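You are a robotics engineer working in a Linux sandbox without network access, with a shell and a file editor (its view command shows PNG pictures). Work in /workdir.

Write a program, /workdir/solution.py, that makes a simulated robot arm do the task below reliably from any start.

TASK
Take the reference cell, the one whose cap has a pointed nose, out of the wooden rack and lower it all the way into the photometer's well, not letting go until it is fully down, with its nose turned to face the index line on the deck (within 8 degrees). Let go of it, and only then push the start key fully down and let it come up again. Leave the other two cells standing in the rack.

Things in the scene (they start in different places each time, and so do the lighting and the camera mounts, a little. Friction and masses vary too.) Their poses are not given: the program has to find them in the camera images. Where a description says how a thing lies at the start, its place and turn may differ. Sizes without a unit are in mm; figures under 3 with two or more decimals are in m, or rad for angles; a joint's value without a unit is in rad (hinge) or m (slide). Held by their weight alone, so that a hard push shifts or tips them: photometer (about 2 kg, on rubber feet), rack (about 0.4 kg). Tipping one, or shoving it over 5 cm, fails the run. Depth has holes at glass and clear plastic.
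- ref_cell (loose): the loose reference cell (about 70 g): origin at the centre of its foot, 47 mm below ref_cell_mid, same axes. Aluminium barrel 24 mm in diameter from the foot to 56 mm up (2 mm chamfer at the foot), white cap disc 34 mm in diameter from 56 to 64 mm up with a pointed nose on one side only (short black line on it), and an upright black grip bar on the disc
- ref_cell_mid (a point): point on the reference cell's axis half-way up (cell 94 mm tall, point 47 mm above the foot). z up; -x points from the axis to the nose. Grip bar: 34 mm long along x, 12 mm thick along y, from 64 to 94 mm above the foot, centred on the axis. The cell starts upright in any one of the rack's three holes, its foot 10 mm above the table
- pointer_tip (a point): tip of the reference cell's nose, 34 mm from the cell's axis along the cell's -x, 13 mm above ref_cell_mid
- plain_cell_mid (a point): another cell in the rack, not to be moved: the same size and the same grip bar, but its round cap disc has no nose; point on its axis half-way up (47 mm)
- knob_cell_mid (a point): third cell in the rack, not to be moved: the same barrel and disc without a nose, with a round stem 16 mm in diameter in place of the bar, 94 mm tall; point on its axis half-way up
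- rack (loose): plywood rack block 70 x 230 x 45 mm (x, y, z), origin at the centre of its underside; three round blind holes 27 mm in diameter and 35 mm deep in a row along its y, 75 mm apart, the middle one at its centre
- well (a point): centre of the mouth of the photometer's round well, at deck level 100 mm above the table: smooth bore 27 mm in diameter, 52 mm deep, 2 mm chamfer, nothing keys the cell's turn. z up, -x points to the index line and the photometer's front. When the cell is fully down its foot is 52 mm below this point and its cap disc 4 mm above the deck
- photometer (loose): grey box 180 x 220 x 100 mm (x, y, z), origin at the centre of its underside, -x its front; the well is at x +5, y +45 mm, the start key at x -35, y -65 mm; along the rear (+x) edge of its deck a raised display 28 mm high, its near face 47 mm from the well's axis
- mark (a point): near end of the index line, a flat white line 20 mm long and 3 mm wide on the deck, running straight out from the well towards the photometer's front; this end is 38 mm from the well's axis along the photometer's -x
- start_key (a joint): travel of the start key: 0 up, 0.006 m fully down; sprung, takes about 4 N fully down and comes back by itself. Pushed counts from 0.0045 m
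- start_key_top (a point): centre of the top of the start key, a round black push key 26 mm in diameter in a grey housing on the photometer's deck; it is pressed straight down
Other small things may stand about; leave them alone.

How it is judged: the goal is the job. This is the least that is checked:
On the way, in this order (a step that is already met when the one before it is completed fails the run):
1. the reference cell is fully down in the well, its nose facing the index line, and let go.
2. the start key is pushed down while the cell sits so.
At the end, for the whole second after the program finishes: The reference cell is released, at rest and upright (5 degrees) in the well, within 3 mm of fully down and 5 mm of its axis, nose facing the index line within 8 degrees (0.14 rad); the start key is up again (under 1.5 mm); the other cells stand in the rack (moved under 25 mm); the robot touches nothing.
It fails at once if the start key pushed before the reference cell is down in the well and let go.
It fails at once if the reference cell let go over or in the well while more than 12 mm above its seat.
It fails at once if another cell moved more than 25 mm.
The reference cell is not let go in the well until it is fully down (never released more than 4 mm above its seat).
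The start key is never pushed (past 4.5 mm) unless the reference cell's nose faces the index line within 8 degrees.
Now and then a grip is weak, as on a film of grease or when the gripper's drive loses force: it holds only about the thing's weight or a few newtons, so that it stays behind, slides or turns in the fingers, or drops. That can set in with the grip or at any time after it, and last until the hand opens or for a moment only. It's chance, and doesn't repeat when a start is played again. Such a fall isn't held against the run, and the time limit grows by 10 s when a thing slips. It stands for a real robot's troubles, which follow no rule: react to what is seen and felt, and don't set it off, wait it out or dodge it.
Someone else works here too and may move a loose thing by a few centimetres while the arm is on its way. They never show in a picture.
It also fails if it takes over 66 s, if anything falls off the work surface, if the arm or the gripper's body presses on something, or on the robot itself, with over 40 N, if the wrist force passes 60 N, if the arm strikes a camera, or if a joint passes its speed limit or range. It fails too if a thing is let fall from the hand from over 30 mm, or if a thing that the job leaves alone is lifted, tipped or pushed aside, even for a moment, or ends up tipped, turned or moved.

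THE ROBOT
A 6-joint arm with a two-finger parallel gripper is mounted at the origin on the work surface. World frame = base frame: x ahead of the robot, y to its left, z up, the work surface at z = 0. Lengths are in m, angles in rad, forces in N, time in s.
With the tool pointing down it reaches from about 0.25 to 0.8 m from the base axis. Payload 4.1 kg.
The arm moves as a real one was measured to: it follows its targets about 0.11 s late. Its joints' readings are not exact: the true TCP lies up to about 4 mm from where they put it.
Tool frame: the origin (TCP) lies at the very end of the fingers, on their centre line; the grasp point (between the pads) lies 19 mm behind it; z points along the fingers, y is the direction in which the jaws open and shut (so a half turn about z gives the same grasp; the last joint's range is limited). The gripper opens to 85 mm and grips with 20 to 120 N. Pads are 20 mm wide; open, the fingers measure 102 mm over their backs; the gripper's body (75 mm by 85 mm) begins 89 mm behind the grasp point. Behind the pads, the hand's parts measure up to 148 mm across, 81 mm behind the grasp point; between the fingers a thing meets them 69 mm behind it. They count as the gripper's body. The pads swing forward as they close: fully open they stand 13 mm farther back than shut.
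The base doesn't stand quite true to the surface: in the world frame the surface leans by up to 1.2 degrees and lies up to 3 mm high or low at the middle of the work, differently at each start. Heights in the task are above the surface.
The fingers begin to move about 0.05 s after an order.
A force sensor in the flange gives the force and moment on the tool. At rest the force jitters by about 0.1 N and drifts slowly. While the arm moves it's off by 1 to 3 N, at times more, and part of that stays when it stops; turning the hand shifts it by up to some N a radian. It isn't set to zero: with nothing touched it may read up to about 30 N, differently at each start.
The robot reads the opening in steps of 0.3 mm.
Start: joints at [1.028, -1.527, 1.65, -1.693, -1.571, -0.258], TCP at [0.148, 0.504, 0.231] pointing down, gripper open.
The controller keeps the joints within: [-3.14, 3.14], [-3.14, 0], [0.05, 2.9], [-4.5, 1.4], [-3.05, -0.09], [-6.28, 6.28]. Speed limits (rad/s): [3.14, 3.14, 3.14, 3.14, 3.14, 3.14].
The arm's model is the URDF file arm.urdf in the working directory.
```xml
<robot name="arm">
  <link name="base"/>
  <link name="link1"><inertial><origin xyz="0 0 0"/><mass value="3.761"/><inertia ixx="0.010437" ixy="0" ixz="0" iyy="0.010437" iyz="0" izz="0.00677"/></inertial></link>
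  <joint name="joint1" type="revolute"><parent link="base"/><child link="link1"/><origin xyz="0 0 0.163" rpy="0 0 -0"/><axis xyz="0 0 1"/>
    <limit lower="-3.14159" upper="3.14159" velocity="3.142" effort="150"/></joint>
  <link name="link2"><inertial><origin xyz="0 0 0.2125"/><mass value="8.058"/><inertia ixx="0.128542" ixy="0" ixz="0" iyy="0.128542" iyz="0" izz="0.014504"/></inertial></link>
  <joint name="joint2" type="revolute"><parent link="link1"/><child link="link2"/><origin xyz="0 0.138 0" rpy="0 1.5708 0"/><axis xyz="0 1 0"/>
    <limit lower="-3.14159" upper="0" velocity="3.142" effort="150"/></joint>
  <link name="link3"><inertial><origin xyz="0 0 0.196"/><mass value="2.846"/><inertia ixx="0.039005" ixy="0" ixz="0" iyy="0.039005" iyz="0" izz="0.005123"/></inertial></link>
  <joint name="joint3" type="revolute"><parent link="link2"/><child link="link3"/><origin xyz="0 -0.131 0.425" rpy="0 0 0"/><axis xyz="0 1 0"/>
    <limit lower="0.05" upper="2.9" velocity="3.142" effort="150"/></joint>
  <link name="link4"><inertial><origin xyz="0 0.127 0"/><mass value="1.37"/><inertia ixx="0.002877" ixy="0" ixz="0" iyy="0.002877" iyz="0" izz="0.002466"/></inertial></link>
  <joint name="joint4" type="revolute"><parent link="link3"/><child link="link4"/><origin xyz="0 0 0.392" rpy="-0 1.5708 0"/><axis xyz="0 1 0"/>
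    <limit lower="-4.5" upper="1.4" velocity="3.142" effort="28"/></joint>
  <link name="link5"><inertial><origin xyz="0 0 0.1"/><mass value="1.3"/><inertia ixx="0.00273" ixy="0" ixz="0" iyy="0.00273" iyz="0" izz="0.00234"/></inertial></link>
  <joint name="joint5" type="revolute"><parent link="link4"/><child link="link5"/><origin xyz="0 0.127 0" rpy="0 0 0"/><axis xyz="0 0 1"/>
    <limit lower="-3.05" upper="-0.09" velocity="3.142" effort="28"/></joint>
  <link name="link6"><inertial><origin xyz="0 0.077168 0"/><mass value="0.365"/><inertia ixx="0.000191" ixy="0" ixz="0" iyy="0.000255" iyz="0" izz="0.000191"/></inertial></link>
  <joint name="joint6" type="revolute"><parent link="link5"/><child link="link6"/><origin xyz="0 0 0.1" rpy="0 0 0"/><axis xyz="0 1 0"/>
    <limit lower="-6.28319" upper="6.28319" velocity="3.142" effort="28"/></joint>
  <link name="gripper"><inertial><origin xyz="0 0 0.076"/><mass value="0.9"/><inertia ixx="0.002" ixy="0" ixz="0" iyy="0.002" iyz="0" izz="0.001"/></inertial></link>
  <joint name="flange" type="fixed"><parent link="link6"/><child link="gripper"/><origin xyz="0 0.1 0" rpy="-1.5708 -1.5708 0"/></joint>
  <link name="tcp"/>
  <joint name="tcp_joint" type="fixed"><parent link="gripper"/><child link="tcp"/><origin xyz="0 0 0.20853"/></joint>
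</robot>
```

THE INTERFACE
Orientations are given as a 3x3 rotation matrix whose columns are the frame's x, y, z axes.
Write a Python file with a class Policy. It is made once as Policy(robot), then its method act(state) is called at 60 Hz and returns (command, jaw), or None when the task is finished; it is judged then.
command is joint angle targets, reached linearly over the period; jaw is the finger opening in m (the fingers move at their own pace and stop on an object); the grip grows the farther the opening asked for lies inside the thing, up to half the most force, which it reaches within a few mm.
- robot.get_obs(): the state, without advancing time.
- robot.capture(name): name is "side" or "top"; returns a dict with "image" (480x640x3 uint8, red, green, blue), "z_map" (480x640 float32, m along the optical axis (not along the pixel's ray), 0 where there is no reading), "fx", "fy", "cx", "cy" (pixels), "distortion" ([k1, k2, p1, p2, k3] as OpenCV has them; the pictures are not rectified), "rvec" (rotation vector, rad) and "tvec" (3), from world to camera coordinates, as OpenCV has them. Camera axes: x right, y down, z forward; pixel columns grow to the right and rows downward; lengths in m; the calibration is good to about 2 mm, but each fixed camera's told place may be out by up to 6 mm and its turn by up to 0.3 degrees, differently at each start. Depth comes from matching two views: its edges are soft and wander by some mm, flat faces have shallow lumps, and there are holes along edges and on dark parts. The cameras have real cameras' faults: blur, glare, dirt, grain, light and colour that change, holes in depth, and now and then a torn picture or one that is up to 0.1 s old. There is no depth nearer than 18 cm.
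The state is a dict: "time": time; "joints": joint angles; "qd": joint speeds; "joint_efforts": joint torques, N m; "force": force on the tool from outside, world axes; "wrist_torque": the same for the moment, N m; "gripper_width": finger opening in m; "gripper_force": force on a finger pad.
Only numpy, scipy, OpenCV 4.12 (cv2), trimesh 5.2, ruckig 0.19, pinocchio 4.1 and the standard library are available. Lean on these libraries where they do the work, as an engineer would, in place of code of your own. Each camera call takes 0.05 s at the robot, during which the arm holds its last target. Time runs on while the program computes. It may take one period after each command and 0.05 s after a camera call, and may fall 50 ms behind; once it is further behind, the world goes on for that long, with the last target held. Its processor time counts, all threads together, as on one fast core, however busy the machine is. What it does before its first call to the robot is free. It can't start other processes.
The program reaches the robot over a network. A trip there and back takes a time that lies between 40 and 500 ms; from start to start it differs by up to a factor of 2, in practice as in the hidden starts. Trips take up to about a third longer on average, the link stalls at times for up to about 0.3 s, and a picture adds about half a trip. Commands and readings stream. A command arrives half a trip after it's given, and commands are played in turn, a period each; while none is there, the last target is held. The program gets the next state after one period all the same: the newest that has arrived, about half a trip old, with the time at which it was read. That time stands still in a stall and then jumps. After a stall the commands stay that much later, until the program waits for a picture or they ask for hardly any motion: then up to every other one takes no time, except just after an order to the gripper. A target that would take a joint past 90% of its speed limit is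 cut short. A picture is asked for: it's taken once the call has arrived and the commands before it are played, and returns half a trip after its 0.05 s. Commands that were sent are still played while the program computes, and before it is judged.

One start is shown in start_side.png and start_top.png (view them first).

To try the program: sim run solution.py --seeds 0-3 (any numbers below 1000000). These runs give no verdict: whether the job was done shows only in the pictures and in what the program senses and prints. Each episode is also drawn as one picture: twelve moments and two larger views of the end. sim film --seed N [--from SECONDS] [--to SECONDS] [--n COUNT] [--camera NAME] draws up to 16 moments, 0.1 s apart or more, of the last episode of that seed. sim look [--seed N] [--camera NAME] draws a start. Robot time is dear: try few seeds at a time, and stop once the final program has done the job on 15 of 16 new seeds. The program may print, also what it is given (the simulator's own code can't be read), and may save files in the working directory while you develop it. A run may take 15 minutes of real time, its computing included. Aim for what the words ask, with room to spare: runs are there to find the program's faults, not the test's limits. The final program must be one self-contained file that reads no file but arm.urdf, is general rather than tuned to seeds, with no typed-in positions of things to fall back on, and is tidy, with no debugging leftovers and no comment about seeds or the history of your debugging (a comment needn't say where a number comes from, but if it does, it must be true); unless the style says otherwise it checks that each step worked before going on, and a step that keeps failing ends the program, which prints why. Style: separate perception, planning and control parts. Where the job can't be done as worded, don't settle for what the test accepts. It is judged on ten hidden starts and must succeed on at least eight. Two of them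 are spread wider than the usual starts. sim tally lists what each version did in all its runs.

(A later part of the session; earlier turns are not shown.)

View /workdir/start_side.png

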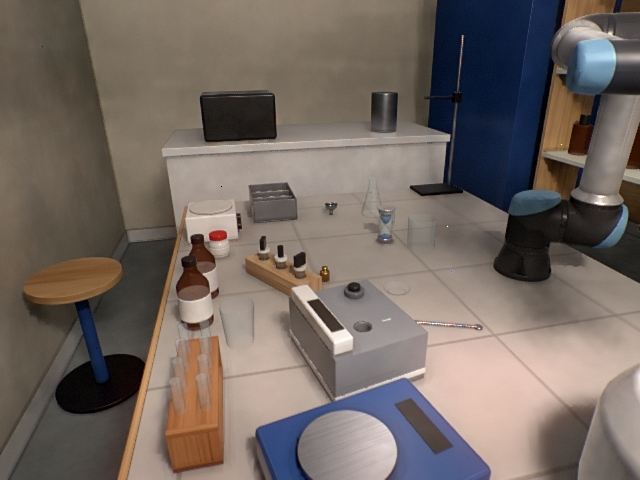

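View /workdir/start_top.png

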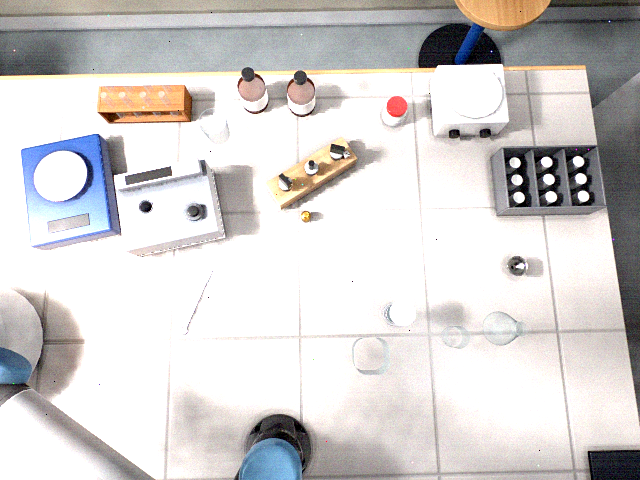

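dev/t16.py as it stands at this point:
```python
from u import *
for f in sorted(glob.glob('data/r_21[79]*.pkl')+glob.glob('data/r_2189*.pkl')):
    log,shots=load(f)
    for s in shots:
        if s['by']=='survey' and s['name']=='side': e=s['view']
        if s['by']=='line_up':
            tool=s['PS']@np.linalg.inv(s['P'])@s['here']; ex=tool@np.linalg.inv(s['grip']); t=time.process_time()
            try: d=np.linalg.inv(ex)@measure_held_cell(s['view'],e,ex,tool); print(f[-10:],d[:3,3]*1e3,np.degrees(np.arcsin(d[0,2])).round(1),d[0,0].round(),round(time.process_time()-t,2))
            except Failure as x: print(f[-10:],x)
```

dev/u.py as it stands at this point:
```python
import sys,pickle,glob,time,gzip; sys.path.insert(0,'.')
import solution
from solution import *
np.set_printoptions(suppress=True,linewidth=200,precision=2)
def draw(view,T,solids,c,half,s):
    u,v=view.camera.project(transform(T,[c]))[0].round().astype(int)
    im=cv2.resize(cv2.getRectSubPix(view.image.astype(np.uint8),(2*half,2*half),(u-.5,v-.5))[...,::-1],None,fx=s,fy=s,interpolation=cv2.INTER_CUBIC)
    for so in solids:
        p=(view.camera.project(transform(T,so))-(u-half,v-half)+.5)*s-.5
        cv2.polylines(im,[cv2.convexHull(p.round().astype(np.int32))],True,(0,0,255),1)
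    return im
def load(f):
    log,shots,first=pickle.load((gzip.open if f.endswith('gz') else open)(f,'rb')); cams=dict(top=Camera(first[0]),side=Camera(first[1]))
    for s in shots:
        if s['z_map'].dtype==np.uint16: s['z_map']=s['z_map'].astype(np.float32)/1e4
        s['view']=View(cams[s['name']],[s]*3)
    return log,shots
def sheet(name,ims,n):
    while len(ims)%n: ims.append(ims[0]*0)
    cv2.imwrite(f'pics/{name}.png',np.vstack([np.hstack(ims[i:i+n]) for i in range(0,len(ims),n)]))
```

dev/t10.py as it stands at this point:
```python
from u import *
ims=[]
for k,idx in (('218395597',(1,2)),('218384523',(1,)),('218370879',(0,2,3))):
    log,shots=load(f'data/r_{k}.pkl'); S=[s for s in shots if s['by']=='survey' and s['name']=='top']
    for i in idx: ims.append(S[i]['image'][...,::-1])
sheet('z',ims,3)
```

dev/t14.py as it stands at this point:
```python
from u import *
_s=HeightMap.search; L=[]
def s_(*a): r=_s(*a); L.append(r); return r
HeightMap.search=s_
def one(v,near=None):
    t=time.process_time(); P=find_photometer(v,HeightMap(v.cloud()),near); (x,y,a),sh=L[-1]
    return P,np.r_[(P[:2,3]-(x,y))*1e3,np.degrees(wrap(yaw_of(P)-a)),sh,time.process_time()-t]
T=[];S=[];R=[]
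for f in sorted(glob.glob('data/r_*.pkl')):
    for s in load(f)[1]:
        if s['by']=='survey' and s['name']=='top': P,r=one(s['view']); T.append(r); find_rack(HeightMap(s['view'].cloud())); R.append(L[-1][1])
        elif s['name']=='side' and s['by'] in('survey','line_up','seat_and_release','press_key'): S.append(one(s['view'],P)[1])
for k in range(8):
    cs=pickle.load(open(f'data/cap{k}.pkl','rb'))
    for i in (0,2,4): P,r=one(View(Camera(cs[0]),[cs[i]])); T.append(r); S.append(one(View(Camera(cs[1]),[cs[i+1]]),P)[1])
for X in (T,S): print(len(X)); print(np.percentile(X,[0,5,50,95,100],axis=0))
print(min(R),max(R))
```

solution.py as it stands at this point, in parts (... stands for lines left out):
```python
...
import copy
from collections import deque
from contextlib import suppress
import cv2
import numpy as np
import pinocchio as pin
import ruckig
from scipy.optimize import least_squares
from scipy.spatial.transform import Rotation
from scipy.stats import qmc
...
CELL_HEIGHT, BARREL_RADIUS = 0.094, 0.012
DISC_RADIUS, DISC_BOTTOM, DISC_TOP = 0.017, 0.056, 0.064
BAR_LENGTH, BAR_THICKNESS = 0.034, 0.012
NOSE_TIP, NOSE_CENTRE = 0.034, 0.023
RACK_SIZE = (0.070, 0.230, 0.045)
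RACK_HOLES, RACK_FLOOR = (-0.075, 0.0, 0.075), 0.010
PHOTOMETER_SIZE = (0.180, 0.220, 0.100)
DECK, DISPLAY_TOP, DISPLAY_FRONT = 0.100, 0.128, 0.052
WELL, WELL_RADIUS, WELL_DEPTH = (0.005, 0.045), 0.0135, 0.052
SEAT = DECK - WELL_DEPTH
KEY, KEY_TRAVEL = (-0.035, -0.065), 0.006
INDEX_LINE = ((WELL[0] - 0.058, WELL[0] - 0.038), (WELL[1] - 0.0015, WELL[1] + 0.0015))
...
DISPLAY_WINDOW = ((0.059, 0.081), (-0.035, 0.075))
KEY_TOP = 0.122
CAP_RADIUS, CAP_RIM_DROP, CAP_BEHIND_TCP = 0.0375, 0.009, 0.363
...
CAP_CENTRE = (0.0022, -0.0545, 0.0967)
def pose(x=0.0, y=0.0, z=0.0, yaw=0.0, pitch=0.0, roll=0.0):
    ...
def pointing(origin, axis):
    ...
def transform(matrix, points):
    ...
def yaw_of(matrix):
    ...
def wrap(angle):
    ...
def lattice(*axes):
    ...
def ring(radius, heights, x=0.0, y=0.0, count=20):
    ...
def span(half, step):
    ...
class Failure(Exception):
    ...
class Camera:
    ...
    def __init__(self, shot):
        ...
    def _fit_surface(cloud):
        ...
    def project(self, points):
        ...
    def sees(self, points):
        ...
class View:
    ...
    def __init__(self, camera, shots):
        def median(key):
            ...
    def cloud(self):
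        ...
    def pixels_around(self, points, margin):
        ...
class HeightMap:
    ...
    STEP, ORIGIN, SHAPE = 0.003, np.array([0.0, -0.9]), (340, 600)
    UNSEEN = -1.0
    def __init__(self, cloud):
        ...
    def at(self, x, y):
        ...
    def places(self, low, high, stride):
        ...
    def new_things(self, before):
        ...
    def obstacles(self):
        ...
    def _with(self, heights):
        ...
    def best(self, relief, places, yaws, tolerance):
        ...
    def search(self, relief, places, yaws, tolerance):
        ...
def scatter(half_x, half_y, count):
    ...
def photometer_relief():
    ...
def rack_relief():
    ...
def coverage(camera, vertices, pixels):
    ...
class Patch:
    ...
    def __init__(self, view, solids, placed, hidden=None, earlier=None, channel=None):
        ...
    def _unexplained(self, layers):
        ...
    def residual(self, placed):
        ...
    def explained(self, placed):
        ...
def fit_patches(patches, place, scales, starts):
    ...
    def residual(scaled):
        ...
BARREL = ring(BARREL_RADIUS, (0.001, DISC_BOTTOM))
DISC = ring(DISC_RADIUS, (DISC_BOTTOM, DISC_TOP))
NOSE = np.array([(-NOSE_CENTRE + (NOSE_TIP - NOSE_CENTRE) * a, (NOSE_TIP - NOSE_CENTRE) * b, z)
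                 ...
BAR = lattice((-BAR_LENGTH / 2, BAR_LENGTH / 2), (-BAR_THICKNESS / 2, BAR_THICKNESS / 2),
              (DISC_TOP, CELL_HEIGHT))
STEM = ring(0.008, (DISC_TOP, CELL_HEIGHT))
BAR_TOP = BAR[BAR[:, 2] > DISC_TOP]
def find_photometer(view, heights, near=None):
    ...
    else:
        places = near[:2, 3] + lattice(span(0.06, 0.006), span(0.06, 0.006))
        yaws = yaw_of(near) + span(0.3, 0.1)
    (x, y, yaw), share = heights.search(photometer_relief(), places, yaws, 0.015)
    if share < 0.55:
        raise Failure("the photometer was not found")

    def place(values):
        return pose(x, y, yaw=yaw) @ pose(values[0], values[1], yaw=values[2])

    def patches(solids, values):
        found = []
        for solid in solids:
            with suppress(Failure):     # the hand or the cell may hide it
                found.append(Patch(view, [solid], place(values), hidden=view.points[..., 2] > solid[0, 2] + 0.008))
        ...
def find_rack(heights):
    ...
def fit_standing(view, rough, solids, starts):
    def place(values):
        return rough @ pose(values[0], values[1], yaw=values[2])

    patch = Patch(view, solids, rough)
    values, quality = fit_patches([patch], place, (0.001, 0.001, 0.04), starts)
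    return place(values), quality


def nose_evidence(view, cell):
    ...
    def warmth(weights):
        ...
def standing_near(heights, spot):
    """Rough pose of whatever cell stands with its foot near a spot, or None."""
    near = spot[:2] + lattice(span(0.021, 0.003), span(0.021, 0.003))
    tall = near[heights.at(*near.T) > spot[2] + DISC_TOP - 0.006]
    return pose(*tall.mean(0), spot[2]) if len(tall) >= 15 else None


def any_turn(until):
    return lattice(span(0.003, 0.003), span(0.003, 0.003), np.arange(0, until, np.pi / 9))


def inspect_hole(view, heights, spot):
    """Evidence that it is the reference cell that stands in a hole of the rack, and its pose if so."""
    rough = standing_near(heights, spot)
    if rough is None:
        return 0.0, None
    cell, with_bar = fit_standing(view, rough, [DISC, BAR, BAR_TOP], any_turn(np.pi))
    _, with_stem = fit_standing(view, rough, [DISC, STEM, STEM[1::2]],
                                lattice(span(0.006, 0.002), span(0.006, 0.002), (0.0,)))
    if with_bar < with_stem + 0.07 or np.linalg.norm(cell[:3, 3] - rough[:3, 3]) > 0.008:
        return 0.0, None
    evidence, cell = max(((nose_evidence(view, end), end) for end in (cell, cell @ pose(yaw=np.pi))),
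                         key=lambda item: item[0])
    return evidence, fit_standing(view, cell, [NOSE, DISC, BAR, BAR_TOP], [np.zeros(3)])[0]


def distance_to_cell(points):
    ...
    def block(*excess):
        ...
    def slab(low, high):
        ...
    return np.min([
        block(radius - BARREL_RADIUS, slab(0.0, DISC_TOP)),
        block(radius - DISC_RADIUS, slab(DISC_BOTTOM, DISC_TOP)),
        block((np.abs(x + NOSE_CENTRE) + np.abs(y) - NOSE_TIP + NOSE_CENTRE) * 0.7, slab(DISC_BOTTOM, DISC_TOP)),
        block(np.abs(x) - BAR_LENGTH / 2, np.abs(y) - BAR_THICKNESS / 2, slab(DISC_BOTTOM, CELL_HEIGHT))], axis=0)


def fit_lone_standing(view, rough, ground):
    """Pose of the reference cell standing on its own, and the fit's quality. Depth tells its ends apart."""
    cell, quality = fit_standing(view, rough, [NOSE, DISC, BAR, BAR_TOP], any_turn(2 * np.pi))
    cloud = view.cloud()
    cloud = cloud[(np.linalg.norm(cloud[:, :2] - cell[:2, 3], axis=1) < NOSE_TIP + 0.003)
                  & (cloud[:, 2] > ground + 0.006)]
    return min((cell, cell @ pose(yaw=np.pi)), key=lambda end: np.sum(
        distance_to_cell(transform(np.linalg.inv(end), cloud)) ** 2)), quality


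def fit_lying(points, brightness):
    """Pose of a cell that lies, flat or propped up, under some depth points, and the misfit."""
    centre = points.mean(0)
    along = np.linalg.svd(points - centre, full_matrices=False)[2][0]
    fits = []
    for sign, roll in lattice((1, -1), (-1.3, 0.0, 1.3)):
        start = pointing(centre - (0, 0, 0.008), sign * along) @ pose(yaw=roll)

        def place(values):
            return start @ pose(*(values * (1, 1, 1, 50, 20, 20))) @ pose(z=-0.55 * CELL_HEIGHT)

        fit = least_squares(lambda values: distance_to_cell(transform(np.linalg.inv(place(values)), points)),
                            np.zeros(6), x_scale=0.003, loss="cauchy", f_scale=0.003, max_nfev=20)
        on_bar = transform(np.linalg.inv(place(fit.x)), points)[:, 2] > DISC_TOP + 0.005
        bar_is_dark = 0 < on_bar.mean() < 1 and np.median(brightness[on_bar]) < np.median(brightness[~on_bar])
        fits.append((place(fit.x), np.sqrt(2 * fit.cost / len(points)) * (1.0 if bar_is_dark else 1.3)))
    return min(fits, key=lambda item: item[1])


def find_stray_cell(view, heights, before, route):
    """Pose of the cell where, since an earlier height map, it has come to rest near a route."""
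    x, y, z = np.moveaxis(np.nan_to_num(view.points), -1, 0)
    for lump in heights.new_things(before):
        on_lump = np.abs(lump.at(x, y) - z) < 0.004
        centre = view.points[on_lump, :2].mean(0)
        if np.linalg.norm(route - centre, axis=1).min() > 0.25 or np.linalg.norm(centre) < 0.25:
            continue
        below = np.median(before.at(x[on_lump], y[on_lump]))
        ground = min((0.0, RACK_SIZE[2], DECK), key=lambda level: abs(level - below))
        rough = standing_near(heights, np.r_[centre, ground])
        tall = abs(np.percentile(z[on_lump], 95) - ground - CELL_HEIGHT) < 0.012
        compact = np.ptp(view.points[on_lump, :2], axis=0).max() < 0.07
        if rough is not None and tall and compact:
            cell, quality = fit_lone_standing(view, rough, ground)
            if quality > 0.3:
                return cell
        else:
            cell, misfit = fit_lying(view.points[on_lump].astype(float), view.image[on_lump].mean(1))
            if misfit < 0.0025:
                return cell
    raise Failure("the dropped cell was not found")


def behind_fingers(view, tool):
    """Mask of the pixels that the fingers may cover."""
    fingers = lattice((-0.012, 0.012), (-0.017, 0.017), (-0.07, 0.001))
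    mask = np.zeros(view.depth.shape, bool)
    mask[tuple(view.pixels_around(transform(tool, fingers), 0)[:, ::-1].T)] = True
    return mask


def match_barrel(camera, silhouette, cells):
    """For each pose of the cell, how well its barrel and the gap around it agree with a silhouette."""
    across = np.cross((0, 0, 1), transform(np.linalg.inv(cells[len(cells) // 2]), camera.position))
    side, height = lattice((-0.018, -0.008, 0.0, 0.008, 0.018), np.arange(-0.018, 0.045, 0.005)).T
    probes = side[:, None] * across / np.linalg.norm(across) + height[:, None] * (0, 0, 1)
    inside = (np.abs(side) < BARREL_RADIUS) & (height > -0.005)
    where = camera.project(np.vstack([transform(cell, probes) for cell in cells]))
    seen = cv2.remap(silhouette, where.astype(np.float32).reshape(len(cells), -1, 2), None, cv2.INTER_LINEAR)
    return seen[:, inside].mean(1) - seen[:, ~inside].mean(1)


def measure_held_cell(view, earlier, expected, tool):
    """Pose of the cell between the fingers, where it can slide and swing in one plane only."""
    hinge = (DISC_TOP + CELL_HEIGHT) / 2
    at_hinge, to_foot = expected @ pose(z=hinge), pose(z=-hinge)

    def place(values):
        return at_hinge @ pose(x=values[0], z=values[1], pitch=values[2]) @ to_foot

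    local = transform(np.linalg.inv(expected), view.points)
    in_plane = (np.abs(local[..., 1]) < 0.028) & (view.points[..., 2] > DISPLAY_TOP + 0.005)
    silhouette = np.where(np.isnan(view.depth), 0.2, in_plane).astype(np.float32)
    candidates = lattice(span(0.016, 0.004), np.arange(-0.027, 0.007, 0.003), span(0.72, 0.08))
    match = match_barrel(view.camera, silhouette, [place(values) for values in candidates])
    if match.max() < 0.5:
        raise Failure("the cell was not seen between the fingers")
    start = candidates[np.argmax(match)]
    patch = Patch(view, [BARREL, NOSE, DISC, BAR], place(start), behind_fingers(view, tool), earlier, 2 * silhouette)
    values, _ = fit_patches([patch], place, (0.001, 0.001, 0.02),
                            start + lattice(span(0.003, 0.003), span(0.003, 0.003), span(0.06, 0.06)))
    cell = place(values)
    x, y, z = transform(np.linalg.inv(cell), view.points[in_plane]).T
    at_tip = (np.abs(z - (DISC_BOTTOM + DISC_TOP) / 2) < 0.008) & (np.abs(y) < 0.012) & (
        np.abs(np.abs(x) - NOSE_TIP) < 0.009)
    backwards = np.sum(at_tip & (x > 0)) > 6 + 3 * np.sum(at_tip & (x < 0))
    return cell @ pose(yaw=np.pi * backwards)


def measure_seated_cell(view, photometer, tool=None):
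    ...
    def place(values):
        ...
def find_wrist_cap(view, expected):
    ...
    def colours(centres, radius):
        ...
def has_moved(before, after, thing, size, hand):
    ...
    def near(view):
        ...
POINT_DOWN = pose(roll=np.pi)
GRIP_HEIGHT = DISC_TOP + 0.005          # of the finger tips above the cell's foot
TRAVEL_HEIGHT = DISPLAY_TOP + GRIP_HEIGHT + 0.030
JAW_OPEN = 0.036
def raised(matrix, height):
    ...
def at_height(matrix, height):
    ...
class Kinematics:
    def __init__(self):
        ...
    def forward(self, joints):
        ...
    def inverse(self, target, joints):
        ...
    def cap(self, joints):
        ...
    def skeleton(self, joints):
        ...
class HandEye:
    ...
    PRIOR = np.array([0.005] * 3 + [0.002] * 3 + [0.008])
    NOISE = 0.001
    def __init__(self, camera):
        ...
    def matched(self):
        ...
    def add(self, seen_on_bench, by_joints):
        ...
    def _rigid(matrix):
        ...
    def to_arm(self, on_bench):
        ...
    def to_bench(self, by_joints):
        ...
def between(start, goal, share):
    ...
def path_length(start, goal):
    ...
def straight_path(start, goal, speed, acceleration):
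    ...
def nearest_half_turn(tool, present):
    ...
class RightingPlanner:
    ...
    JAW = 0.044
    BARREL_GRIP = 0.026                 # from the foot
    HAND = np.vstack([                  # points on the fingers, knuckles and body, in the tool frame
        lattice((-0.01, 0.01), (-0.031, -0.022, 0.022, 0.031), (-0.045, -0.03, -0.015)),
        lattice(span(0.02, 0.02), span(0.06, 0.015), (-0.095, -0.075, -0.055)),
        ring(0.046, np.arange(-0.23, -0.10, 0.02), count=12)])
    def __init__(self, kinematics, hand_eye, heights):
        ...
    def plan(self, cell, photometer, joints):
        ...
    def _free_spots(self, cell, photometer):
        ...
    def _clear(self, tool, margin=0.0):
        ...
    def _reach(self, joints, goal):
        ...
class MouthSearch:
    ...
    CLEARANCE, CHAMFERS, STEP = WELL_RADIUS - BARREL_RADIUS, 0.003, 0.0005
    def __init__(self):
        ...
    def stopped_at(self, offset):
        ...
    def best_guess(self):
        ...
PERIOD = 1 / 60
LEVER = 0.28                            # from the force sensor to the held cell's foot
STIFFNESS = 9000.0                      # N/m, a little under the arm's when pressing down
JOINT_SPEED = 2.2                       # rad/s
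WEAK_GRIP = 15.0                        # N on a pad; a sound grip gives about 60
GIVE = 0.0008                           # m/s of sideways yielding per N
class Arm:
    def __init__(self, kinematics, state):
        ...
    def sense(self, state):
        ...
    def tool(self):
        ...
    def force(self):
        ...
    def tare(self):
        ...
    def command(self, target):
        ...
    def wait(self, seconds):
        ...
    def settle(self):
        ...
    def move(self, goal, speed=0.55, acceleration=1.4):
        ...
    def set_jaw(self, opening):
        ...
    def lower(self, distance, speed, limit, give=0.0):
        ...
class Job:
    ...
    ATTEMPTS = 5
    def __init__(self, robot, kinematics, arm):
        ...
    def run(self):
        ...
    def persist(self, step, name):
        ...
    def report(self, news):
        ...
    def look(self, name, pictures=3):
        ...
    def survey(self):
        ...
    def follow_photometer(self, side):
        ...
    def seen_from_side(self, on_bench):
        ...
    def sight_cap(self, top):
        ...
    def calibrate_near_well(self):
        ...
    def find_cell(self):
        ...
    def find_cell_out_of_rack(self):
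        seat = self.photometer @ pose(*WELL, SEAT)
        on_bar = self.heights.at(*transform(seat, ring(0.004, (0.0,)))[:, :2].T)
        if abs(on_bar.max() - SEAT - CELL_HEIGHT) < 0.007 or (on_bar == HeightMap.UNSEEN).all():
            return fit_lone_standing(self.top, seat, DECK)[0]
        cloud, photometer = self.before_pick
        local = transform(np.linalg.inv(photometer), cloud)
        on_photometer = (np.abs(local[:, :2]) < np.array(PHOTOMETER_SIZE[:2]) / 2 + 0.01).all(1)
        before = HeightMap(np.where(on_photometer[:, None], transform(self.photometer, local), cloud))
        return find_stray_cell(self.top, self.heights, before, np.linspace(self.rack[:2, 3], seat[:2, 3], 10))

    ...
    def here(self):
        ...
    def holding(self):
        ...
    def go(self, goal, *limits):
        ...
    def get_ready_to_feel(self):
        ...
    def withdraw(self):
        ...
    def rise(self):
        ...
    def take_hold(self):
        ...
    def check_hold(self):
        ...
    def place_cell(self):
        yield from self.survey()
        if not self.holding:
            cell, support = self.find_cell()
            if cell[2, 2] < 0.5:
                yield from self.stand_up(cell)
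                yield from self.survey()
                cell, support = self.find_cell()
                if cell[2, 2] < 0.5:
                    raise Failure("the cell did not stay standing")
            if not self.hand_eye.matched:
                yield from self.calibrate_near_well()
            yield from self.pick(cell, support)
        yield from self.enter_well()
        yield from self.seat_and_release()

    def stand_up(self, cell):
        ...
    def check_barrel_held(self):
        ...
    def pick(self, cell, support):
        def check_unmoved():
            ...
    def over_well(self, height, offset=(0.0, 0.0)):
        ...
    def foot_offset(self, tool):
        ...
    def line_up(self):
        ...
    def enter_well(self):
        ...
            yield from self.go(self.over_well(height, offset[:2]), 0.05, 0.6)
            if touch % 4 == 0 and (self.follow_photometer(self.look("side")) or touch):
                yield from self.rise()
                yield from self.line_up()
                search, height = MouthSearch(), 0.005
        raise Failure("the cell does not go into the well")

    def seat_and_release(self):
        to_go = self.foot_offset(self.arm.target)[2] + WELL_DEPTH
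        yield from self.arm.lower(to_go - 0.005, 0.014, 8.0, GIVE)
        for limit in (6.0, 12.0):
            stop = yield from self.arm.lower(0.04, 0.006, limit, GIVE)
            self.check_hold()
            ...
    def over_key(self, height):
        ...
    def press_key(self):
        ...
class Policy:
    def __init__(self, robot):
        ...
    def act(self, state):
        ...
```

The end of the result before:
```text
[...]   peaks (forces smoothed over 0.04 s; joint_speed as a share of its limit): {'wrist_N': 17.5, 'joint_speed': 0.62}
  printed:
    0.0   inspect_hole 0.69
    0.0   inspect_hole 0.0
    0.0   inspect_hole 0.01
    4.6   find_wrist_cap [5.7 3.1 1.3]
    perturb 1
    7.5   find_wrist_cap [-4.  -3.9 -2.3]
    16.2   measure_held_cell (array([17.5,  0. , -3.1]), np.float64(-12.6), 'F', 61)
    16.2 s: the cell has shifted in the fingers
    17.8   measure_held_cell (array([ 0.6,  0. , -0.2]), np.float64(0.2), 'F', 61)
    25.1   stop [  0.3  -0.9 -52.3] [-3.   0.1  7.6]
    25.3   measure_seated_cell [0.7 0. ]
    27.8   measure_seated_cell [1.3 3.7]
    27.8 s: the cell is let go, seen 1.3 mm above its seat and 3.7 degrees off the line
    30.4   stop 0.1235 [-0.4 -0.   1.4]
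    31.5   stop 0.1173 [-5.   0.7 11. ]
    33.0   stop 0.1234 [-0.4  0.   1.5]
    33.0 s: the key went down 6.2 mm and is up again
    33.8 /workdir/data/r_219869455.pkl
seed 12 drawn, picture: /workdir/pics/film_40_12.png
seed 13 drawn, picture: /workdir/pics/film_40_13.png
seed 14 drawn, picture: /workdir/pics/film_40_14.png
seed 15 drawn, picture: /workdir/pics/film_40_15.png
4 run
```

```bash
cd /workdir; python - <<'E'
exec(open('dev/ed.py').read())
between("def match_barrel","def measure_held_cell",'''def match_barrel(camera, silhouette, place):
    """The (x, z, pitch) for `place` at which the barrel best fills a silhouette, and how well it does."""
    middle = place(np.zeros(3))
    across = np.cross((0, 0, 1), transform(np.linalg.inv(middle), camera.position))
    side, height = lattice((-0.018, -0.008, 0.0, 0.008, 0.018), np.arange(-0.018, 0.045, 0.004)).T
    probes = side[:, None] * across / np.linalg.norm(across) + height[:, None] * (0, 0, 1)
    inside = (np.abs(side) < BARREL_RADIUS) & (height > -0.005)
    slides, swings = lattice(span(0.018, 0.003), np.arange(-0.027, 0.007, 0.003)), span(0.72, 0.06)
    shifts = camera.project(transform(middle, np.insert(slides, 1, 0.0, axis=1))) - camera.project([middle[:3, 3]])
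    matches = []
    for pitch in swings:
        where = camera.project(transform(place((0.0, 0.0, pitch)), probes)) + shifts[:, None]
        seen = cv2.remap(silhouette, where.astype(np.float32), None, cv2.INTER_LINEAR)
        matches.append(seen[:, inside].mean(1) - seen[:, ~inside].mean(1))
    swing, slide = np.unravel_index(np.argmax(matches), np.shape(matches))
    return np.r_[slides[slide], swings[swing]], np.max(matches)


''')
between("    candidates = lattice(span(0.016","    patch = Patch(view, [BARREL, NOSE",'''    start, match = match_barrel(view.camera, silhouette, place)
    if match < 0.5:
        raise Failure("the cell was not seen between the fingers")
''')
save()
E
python dev/t16.py
cat > dev/stay.py <<'E'

ST=dict(n=0)
_act2=Policy.act
def act2(s,st):
    c=_act2(s,st)
    if c is not None and JOB and JOB[0].grip is not None and ST['n']<55 and (ST['n'] or JOB[0].here[2,3]>.09):
        ST['n']+=1; return c[0],0.016
    return c
Policy.act=act2
_run=Job.run
def run(s):
    yield from _run(s); yield from s.rise(); yield from s.survey()
    seat=s.photometer@pose(*WELL,SEAT); d=np.linalg.inv(seat)@s.find_cell_out_of_rack(); print('TOP CHECK',d[:2,3]*1e3,np.degrees(yaw_of(d)))
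Job.run=run
E
cat dev/test.py dev/stay.py > dev/teststay.py; sim run dev/teststay.py --seeds 14-15 | tee /tmp/o.txt; cat > dev/t17.py <<'E'
from u import *
ims=[]
for f in sys.argv[1:]:
    s=[s for s in load(f)[1] if s['name']=='top'][-1]; ims.append(draw(s['view'],s['P']@pose(*WELL,SEAT),[NOSE,BAR_TOP],(-.015,0,.07),26,12))
sheet('z',ims,2)
E
python dev/t17.py $(grep -o '/workdir/data/r_[0-9]*.pkl' /tmp/o.txt)
```

View /workdir/pics/z.png

```text
687977.pkl [ 4.9   0.   -1.53] -0.5 1.0 1.25
687977.pkl [ 0.62  0.   -1.55] -0.1 1.0 0.13
939216.pkl [ 2.61  0.   -2.84] 0.3 1.0 0.16
950613.pkl [ 1.33  0.   -3.38] 1.2 1.0 0.14
952118.pkl [-0.    0.   -1.81] 0.2 1.0 0.15
960460.pkl [ 0.59  0.   -2.84] -0.0 1.0 0.15
966632.pkl the cell was not seen between the fingers
966632.pkl [-3.23  0.   -2.45] 1.0 -1.0 0.19
966632.pkl [-3.35 -0.   -0.16] 1.3 1.0 0.16
984205.pkl the cell was not seen between the fingers
984205.pkl [ 4.71  0.   -3.01] -0.9 -1.0 0.13
984205.pkl [6.1  0.   0.78] -1.2 1.0 0.14
986787.pkl [-0.14 -0.   -2.14] -1.5 1.0 0.16
001884.pkl the cell was not seen between the fingers
001884.pkl [-0.19 -0.   -2.03] 0.0 1.0 0.12
001884.pkl [ 0.33 -0.   -6.05] -0.3 1.0 0.15
868628.pkl [ -4.39   0.   -15.17] 0.5 1.0 0.12
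868628.pkl [ 0.29 -0.    0.05] -0.3 1.0 0.13
869397.pkl [  1.39  -0.   -13.42] -0.5 1.0 0.17
869397.pkl [-0.84  0.   -0.47] 0.3 1.0 0.18
869455.pkl [17.46  0.   -3.1 ] -12.6 1.0 0.12
869455.pkl [ 0.55  0.   -0.23] 0.2 1.0 0.23
889756.pkl [-12.96   0.    -3.55] 8.6 1.0 0.19
889756.pkl [-11.05   0.    -3.55] 7.3 1.0 0.19
889756.pkl [-0.64 -0.   -0.51] 0.0 1.0 0.15
seed 14: ran (55.33 s, 4.82 s of it while the program computed)
  peaks (forces smoothed over 0.04 s; joint_speed as a share of its limit): {'wrist_N': 14.92, 'joint_speed': 0.7}
  printed:
    0.0   inspect_hole 0.76
    0.0   inspect_hole 0.0
    0.0   inspect_hole -0.09
    4.0   find_wrist_cap [1.5 7.4 1.4]
    6.8   find_wrist_cap [ 0.  -1.   1.2]
    12.2   grip force 1.3 12.3
    15.1 s: placing the cell: the cell has slipped out of the fingers
    15.1   grip force 0.0 0.0
    18.1   inspect_hole 0.73
    18.1   inspect_hole 0.0
    18.1   inspect_hole -0.04
    23.5   find_wrist_cap [0.3 0.3 0.4]
    31.6   measure_held_cell (array([-0.9, -0. , -1.9]), np.float64(0.1), 'F', 61)
    39.8   stop [  0.1   0.4 -52.7] [-1.   0.   7.2]
    40.0   measure_seated_cell [0.4 0. ]
    42.4   measure_seated_cell [ 0.5 -2.2]
    42.4 s: the cell is let go, seen 0.5 mm above its seat and -2.2 degrees off the line
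    45.1   stop 0.1252 [-0.4 -0.   1.5]
    46.5   stop 0.1191 [-4.1 -0.2  9.1]
    48.0   stop 0.1253 [-0.3 -0.1  1.5]
    48.0 s: the key went down 6.1 mm and is up again
    TOP CHECK [ -2.  -10.2] -41.681820689943535
    51.8 /workdir/data/r_220134380.pkl
seed 15: ran (54.95 s, 5.62 s of it while the program computed)
  peaks (forces smoothed over 0.04 s; joint_speed as a share of its limit): {'wrist_N': 19.08, 'joint_speed': 0.67}
  printed:
    0.0   inspect_hole 0.69
    0.0   inspect_hole 0.0
    0.0   inspect_hole -0.01
    5.1   find_wrist_cap [5.5 2.9 1.4]
    8.1   find_wrist_cap [-1.4  0.  -2.2]
    13.7   grip force 0.8 12.3
    16.5 s: placing the cell: the cell has slipped out of the fingers
    16.5   grip force 0.0 0.0
    18.8   inspect_hole 0.72
    18.8   inspect_hole 0.0
    18.8   inspect_hole -0.01
    24.1   find_wrist_cap [-0.5  0.2 -0.6]
    32.0   measure_held_cell (array([ 0.7, -0. ,  0.7]), np.float64(-0.2), 'F', 62)
    41.0   stop [  0.4  -0.8 -52.3] [-1.9 -0.3  7.7]
    41.2   measure_seated_cell [0.7 0. ]
    43.7   measure_seated_cell [1.5 3.5]
    43.7 s: the cell is let go, seen 1.5 mm above its seat and 3.5 degrees off the line
    46.1   stop 0.1233 [-0.5  0.   1.2]
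    47.2   stop 0.1172 [-4.9  0.7 10.2]
    48.7   stop 0.1233 [-0.4  0.   1.2]
    48.7 s: the key went down 6.0 mm and is up again
    TOP CHECK [-4.3 -8.6] -157.81804724679975
    51.9 /workdir/data/r_220129634.pkl
seed 14 drawn, picture: /workdir/pics/film_42_14.png
seed 15 drawn, picture: /workdir/pics/film_42_15.png
2 run
```

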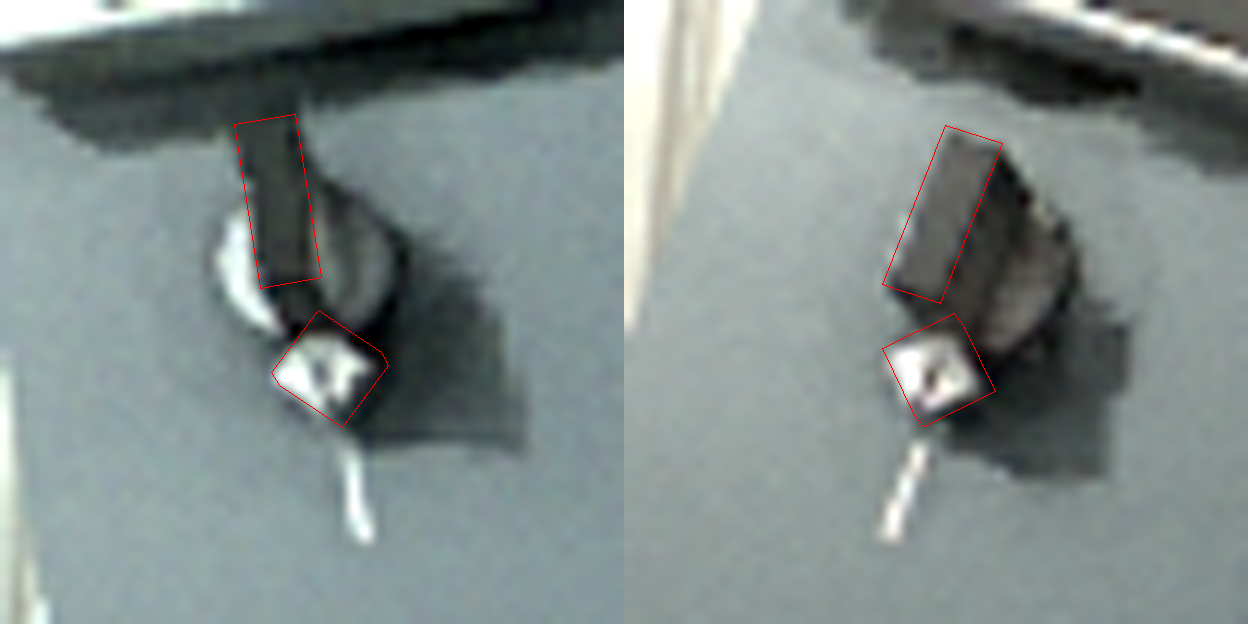

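```bash
cd /workdir; python - <<'E'
exec(open('dev/ed.py').read())
between("def fit_lone_standing","def fit_lying",'''def fit_surface(points, place, count):
    """The pose from `place`, which takes `count` lengths, that lays the cell under depth points, and the misfit."""
    fit = least_squares(lambda values: distance_to_cell(transform(np.linalg.inv(place(values)), points)),
                        np.zeros(count), x_scale=0.003, loss="cauchy", f_scale=0.003, max_nfev=20)
    return place(fit.x), np.sqrt(2 * fit.cost / len(points))


def fit_lone_standing(view, rough, ground):
    """Pose of the reference cell standing on its own near a rough pose, and the misfit."""
    cloud = view.cloud().astype(float)
    cloud = cloud[(np.linalg.norm(cloud[:, :2] - rough[:2, 3], axis=1) < NOSE_TIP + 0.004)
                  & (cloud[:, 2] > ground + 0.006)]
    if len(cloud) < 30:
        raise Failure("the standing cell shows too little in the depth")
    fits = [fit_surface(cloud, lambda values: rough @ pose(values[0], values[1], yaw=turn + 50 * values[2]), 3)
            for turn in np.arange(8) * np.pi / 4]
    return min(fits, key=lambda item: item[1])


''')
between("\n        def place(values):\n            return start @","    return min(fits, key=lambda item: item[1])\n\n\ndef find_stray",'''        cell, misfit = fit_surface(points, lambda values: (
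            start @ pose(*(values * (1, 1, 1, 50, 20, 20))) @ pose(z=-0.55 * CELL_HEIGHT)), 6)
        on_bar = transform(np.linalg.inv(cell), points)[:, 2] > DISC_TOP + 0.005
        bar_is_dark = 0 < on_bar.mean() < 1 and np.median(brightness[on_bar]) < np.median(brightness[~on_bar])
        fits.append((cell, misfit * (1.0 if bar_is_dark else 1.3)))
''')
between("            cell, quality = fit_lone_standing","    raise Failure(\"the dropped",'''            cell, misfit = fit_lone_standing(view, rough, ground)
        else:
            cell, misfit = fit_lying(view.points[on_lump].astype(float), view.image[on_lump].mean(1))
        if misfit < 0.003:
            return cell
''')
rep("            return fit_lone_standing(self.top, seat, DECK)[0]","            return pose(*seat[:3, 3], yaw_of(fit_lone_standing(self.top, seat, DECK)[0]))")
rep("def any_turn(until):\n    return lattice(span(0.003, 0.003), span(0.003, 0.003), np.arange(0, until, np.pi / 9))\n\n\n","")
rep("[DISC, BAR, BAR_TOP], any_turn(np.pi))","[DISC, BAR, BAR_TOP],\n                                  lattice(span(0.003, 0.003), span(0.003, 0.003), np.arange(9) * np.pi / 9))")
save()
E
cat > dev/t18.py <<'E'
from u import *
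ims=[]; _f=solution.fit_lone_standing
def f_(*a):
    r=_f(*a); print('   misfit',round(r[1]*1e3,2),(r[0]-a[1])[:2,3]*1e3); return r
solution.fit_lone_standing=f_
for k,i in (('220134380',-1),('220129634',-1),('218966632',1),('217687977',2),('218986787',2),('218984205',2),('219001884',2)):
    S=[s for s in load(f'data/r_{k}.pkl')[1] if s['name']=='top' and s['by']=='survey']; j=Job.__new__(Job); v=S[0]['view']
    j.before_pick=(v.cloud(),find_photometer(v,HeightMap(v.cloud()))); j.top=S[i]['view']; j.heights=HeightMap(j.top.cloud()); j.photometer=find_photometer(j.top,j.heights)
    c,_=j.find_cell(); print(k,c[:3,3],np.degrees(wrap(yaw_of(c)-yaw_of(j.photometer))).round(1)); ims.append(draw(j.top,c,[NOSE,DISC,BAR_TOP],(0,0,.07),24,8))
sheet('z',ims,4)
# seated check variants
TOP=lambda so: so[so[:,2]==so[:,2].max()]
def m(view,P,solids,free):
    seat=P@pose(*WELL,SEAT); place=lambda v: seat@pose(x=v[0],z=v[1],yaw=v[2],y=v[3]*free)
    v,q=fit_patches([Patch(view,solids,seat)],place,(.001,.001,.04,.001),lattice((0.,),np.arange(0,.02,.002),span(.3,.15),(0.,))); return np.r_[v[1]*1e3,np.degrees(v[2]),q]
for f in sorted(glob.glob('data/r_*.pkl')):
    S=[s for s in load(f)[1] if s['by']=='seat_and_release' and s['grip'] is None]
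    if S:
        s=S[0]; P=s['PS']; d=s['view'].camera.position-P[:3,3]
        print(round(np.degrees(np.arctan2(d[1],d[0])-yaw_of(P))-90),m(s['view'],P,[NOSE,DISC,BAR],0),m(s['view'],P,[NOSE,TOP(NOSE),DISC,TOP(DISC),BAR],0),m(s['view'],P,[NOSE,TOP(NOSE),DISC,TOP(DISC),BAR,BAR_TOP],0),m(s['view'],P,[NOSE,DISC,BAR],1))
E
python dev/t18.py
```

View /workdir/pics/z.png

```text
   misfit 2.07 [0.44 0.93]
220134380 [0.68 0.15 0.05] 1.0
   misfit 1.99 [ 0.01 -0.6 ]
220129634 [0.59 0.18 0.05] -0.1
   misfit 1.77 [ 1.41 -0.46]
218966632 [0.43 0.3  0.05] -5.1
   misfit 1.71 [3.12 1.59]
217687977 [0.51 0.12 0.05] -0.9
   misfit 3.19 [-5.45 -2.25]
Traceback (most recent call last):
  File "/workdir/dev/t18.py", line 9, in <module>
    c,_=j.find_cell(); print(k,c[:3,3],np.degrees(wrap(yaw_of(c)-yaw_of(j.photometer))).round(1)); ims.append(draw(j.top,c,[NOSE,DISC,BAR_TOP],(0,0,.07),24,8))
        ~~~~~~~~~~~^^
  File "/workdir/solution.py", line 1023, in find_cell
    return self.find_cell_out_of_rack(), (self.photometer, PHOTOMETER_SIZE)
           ~~~~~~~~~~~~~~~~~~~~~~~~~~^^
  File "/workdir/solution.py", line 1034, in find_cell_out_of_rack
    return find_stray_cell(self.top, self.heights, before, np.linspace(self.rack[:2, 3], seat[:2, 3], 10))
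  File "/workdir/solution.py", line 490, in find_stray_cell
    raise Failure("the dropped cell was not found")
solution.Failure: the dropped cell was not found
```

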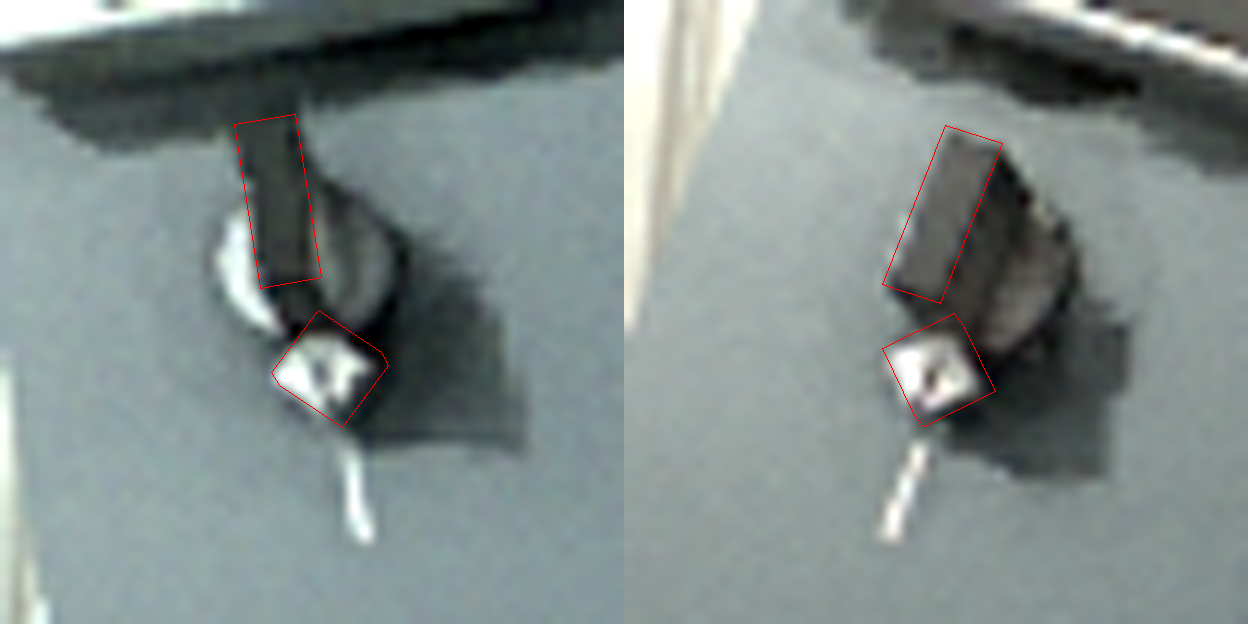

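```bash
cd /workdir; python - <<'E'
exec(open('dev/ed.py').read())
rep("def fit_lone_standing(view, rough, ground)","def fit_lone_standing(view, rough)")
rep("(cloud[:, 2] > ground + 0.006)]","(cloud[:, 2] > rough[2, 3] + DISC_BOTTOM + 0.002)]")
rep("fit_lone_standing(view, rough, ground)","fit_lone_standing(view, rough)")
rep("fit_lone_standing(self.top, seat, DECK)","fit_lone_standing(self.top, seat)")
rep("misfit < 0.003:","misfit < 0.0035:")
save()
E
python dev/t18.py
```

View /workdir/pics/z.png

```text
   misfit 2.07 [0.44 0.93]
220134380 [0.68 0.15 0.05] 1.0
   misfit 1.99 [ 0.01 -0.6 ]
220129634 [0.59 0.18 0.05] -0.1
   misfit 1.77 [ 1.41 -0.46]
218966632 [0.43 0.3  0.05] -5.1
   misfit 1.71 [3.12 1.59]
217687977 [0.51 0.12 0.05] -0.9
   misfit 1.75 [4.94 0.75]
218986787 [ 0.34 -0.04  0.  ] 7.0
   misfit 1.66 [5.58 2.38]
218984205 [0.44 0.3  0.  ] -2.0
   misfit 1.53 [3.16 0.37]
219001884 [0.47 0.17 0.1 ] 28.4
-2 [-0.87 -0.27  0.8 ] [-1.2   1.37  0.8 ] [-0.49 -0.09  0.81] [-7.01 -0.36  0.81]
1 [ 0.87 -1.97  0.79] [ 0.52 -5.01  0.78] [ 0.42 -5.23  0.77] [-14.97  -2.76   0.81]
2 [-0.46  1.21  0.82] [-0.44  1.23  0.82] [-0.63  0.87  0.8 ] [-8.74  0.8   0.83]
-2 [ 0.38 -1.66  0.82] [ 0.26 -3.31  0.82] [ 0.17 -3.32  0.8 ] [-11.77  -1.5    0.83]
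-12 [ 1.29 -3.03  0.72] [ 0.72 -5.69  0.74] [ 0.74 -7.56  0.74] [-9.97 -2.48  0.74]
-9 [-0.27 -2.56  0.85] [-0.37 -4.09  0.85] [-0.52 -3.66  0.84] [-9.46 -2.14  0.86]
-30 [-0.2  -0.93  0.79] [-0.42 -1.83  0.79] [-0.54 -1.97  0.79] [-13.68  -2.11   0.8 ]
-15 [ 0.23 -3.09  0.81] [-0.25 -7.09  0.82] [ 0.17 -9.49  0.81] [-14.68  -2.49   0.84]
-1 [-0.59 -0.14  0.83] [-0.74 -0.07  0.83] [-0.75  0.46  0.83] [-9.87 -0.21  0.84]
4 [1.28 3.72 0.81] [0.87 2.13 0.81] [0.77 2.2  0.82] [-11.39   2.75   0.82]
-7 [ 0.12 -3.2   0.86] [-0.42 -5.17  0.87] [-0.38 -5.36  0.86] [-15.4   -1.35   0.88]
4 [1.48 3.57 0.8 ] [1.1  1.87 0.8 ] [0.96 2.33 0.81] [-10.61   2.39   0.81]
-15 [ 0.47 -2.31  0.8 ] [-0.07 -8.14  0.8 ] [  0.46 -10.99   0.8 ] [-15.19  -0.89   0.83]
```

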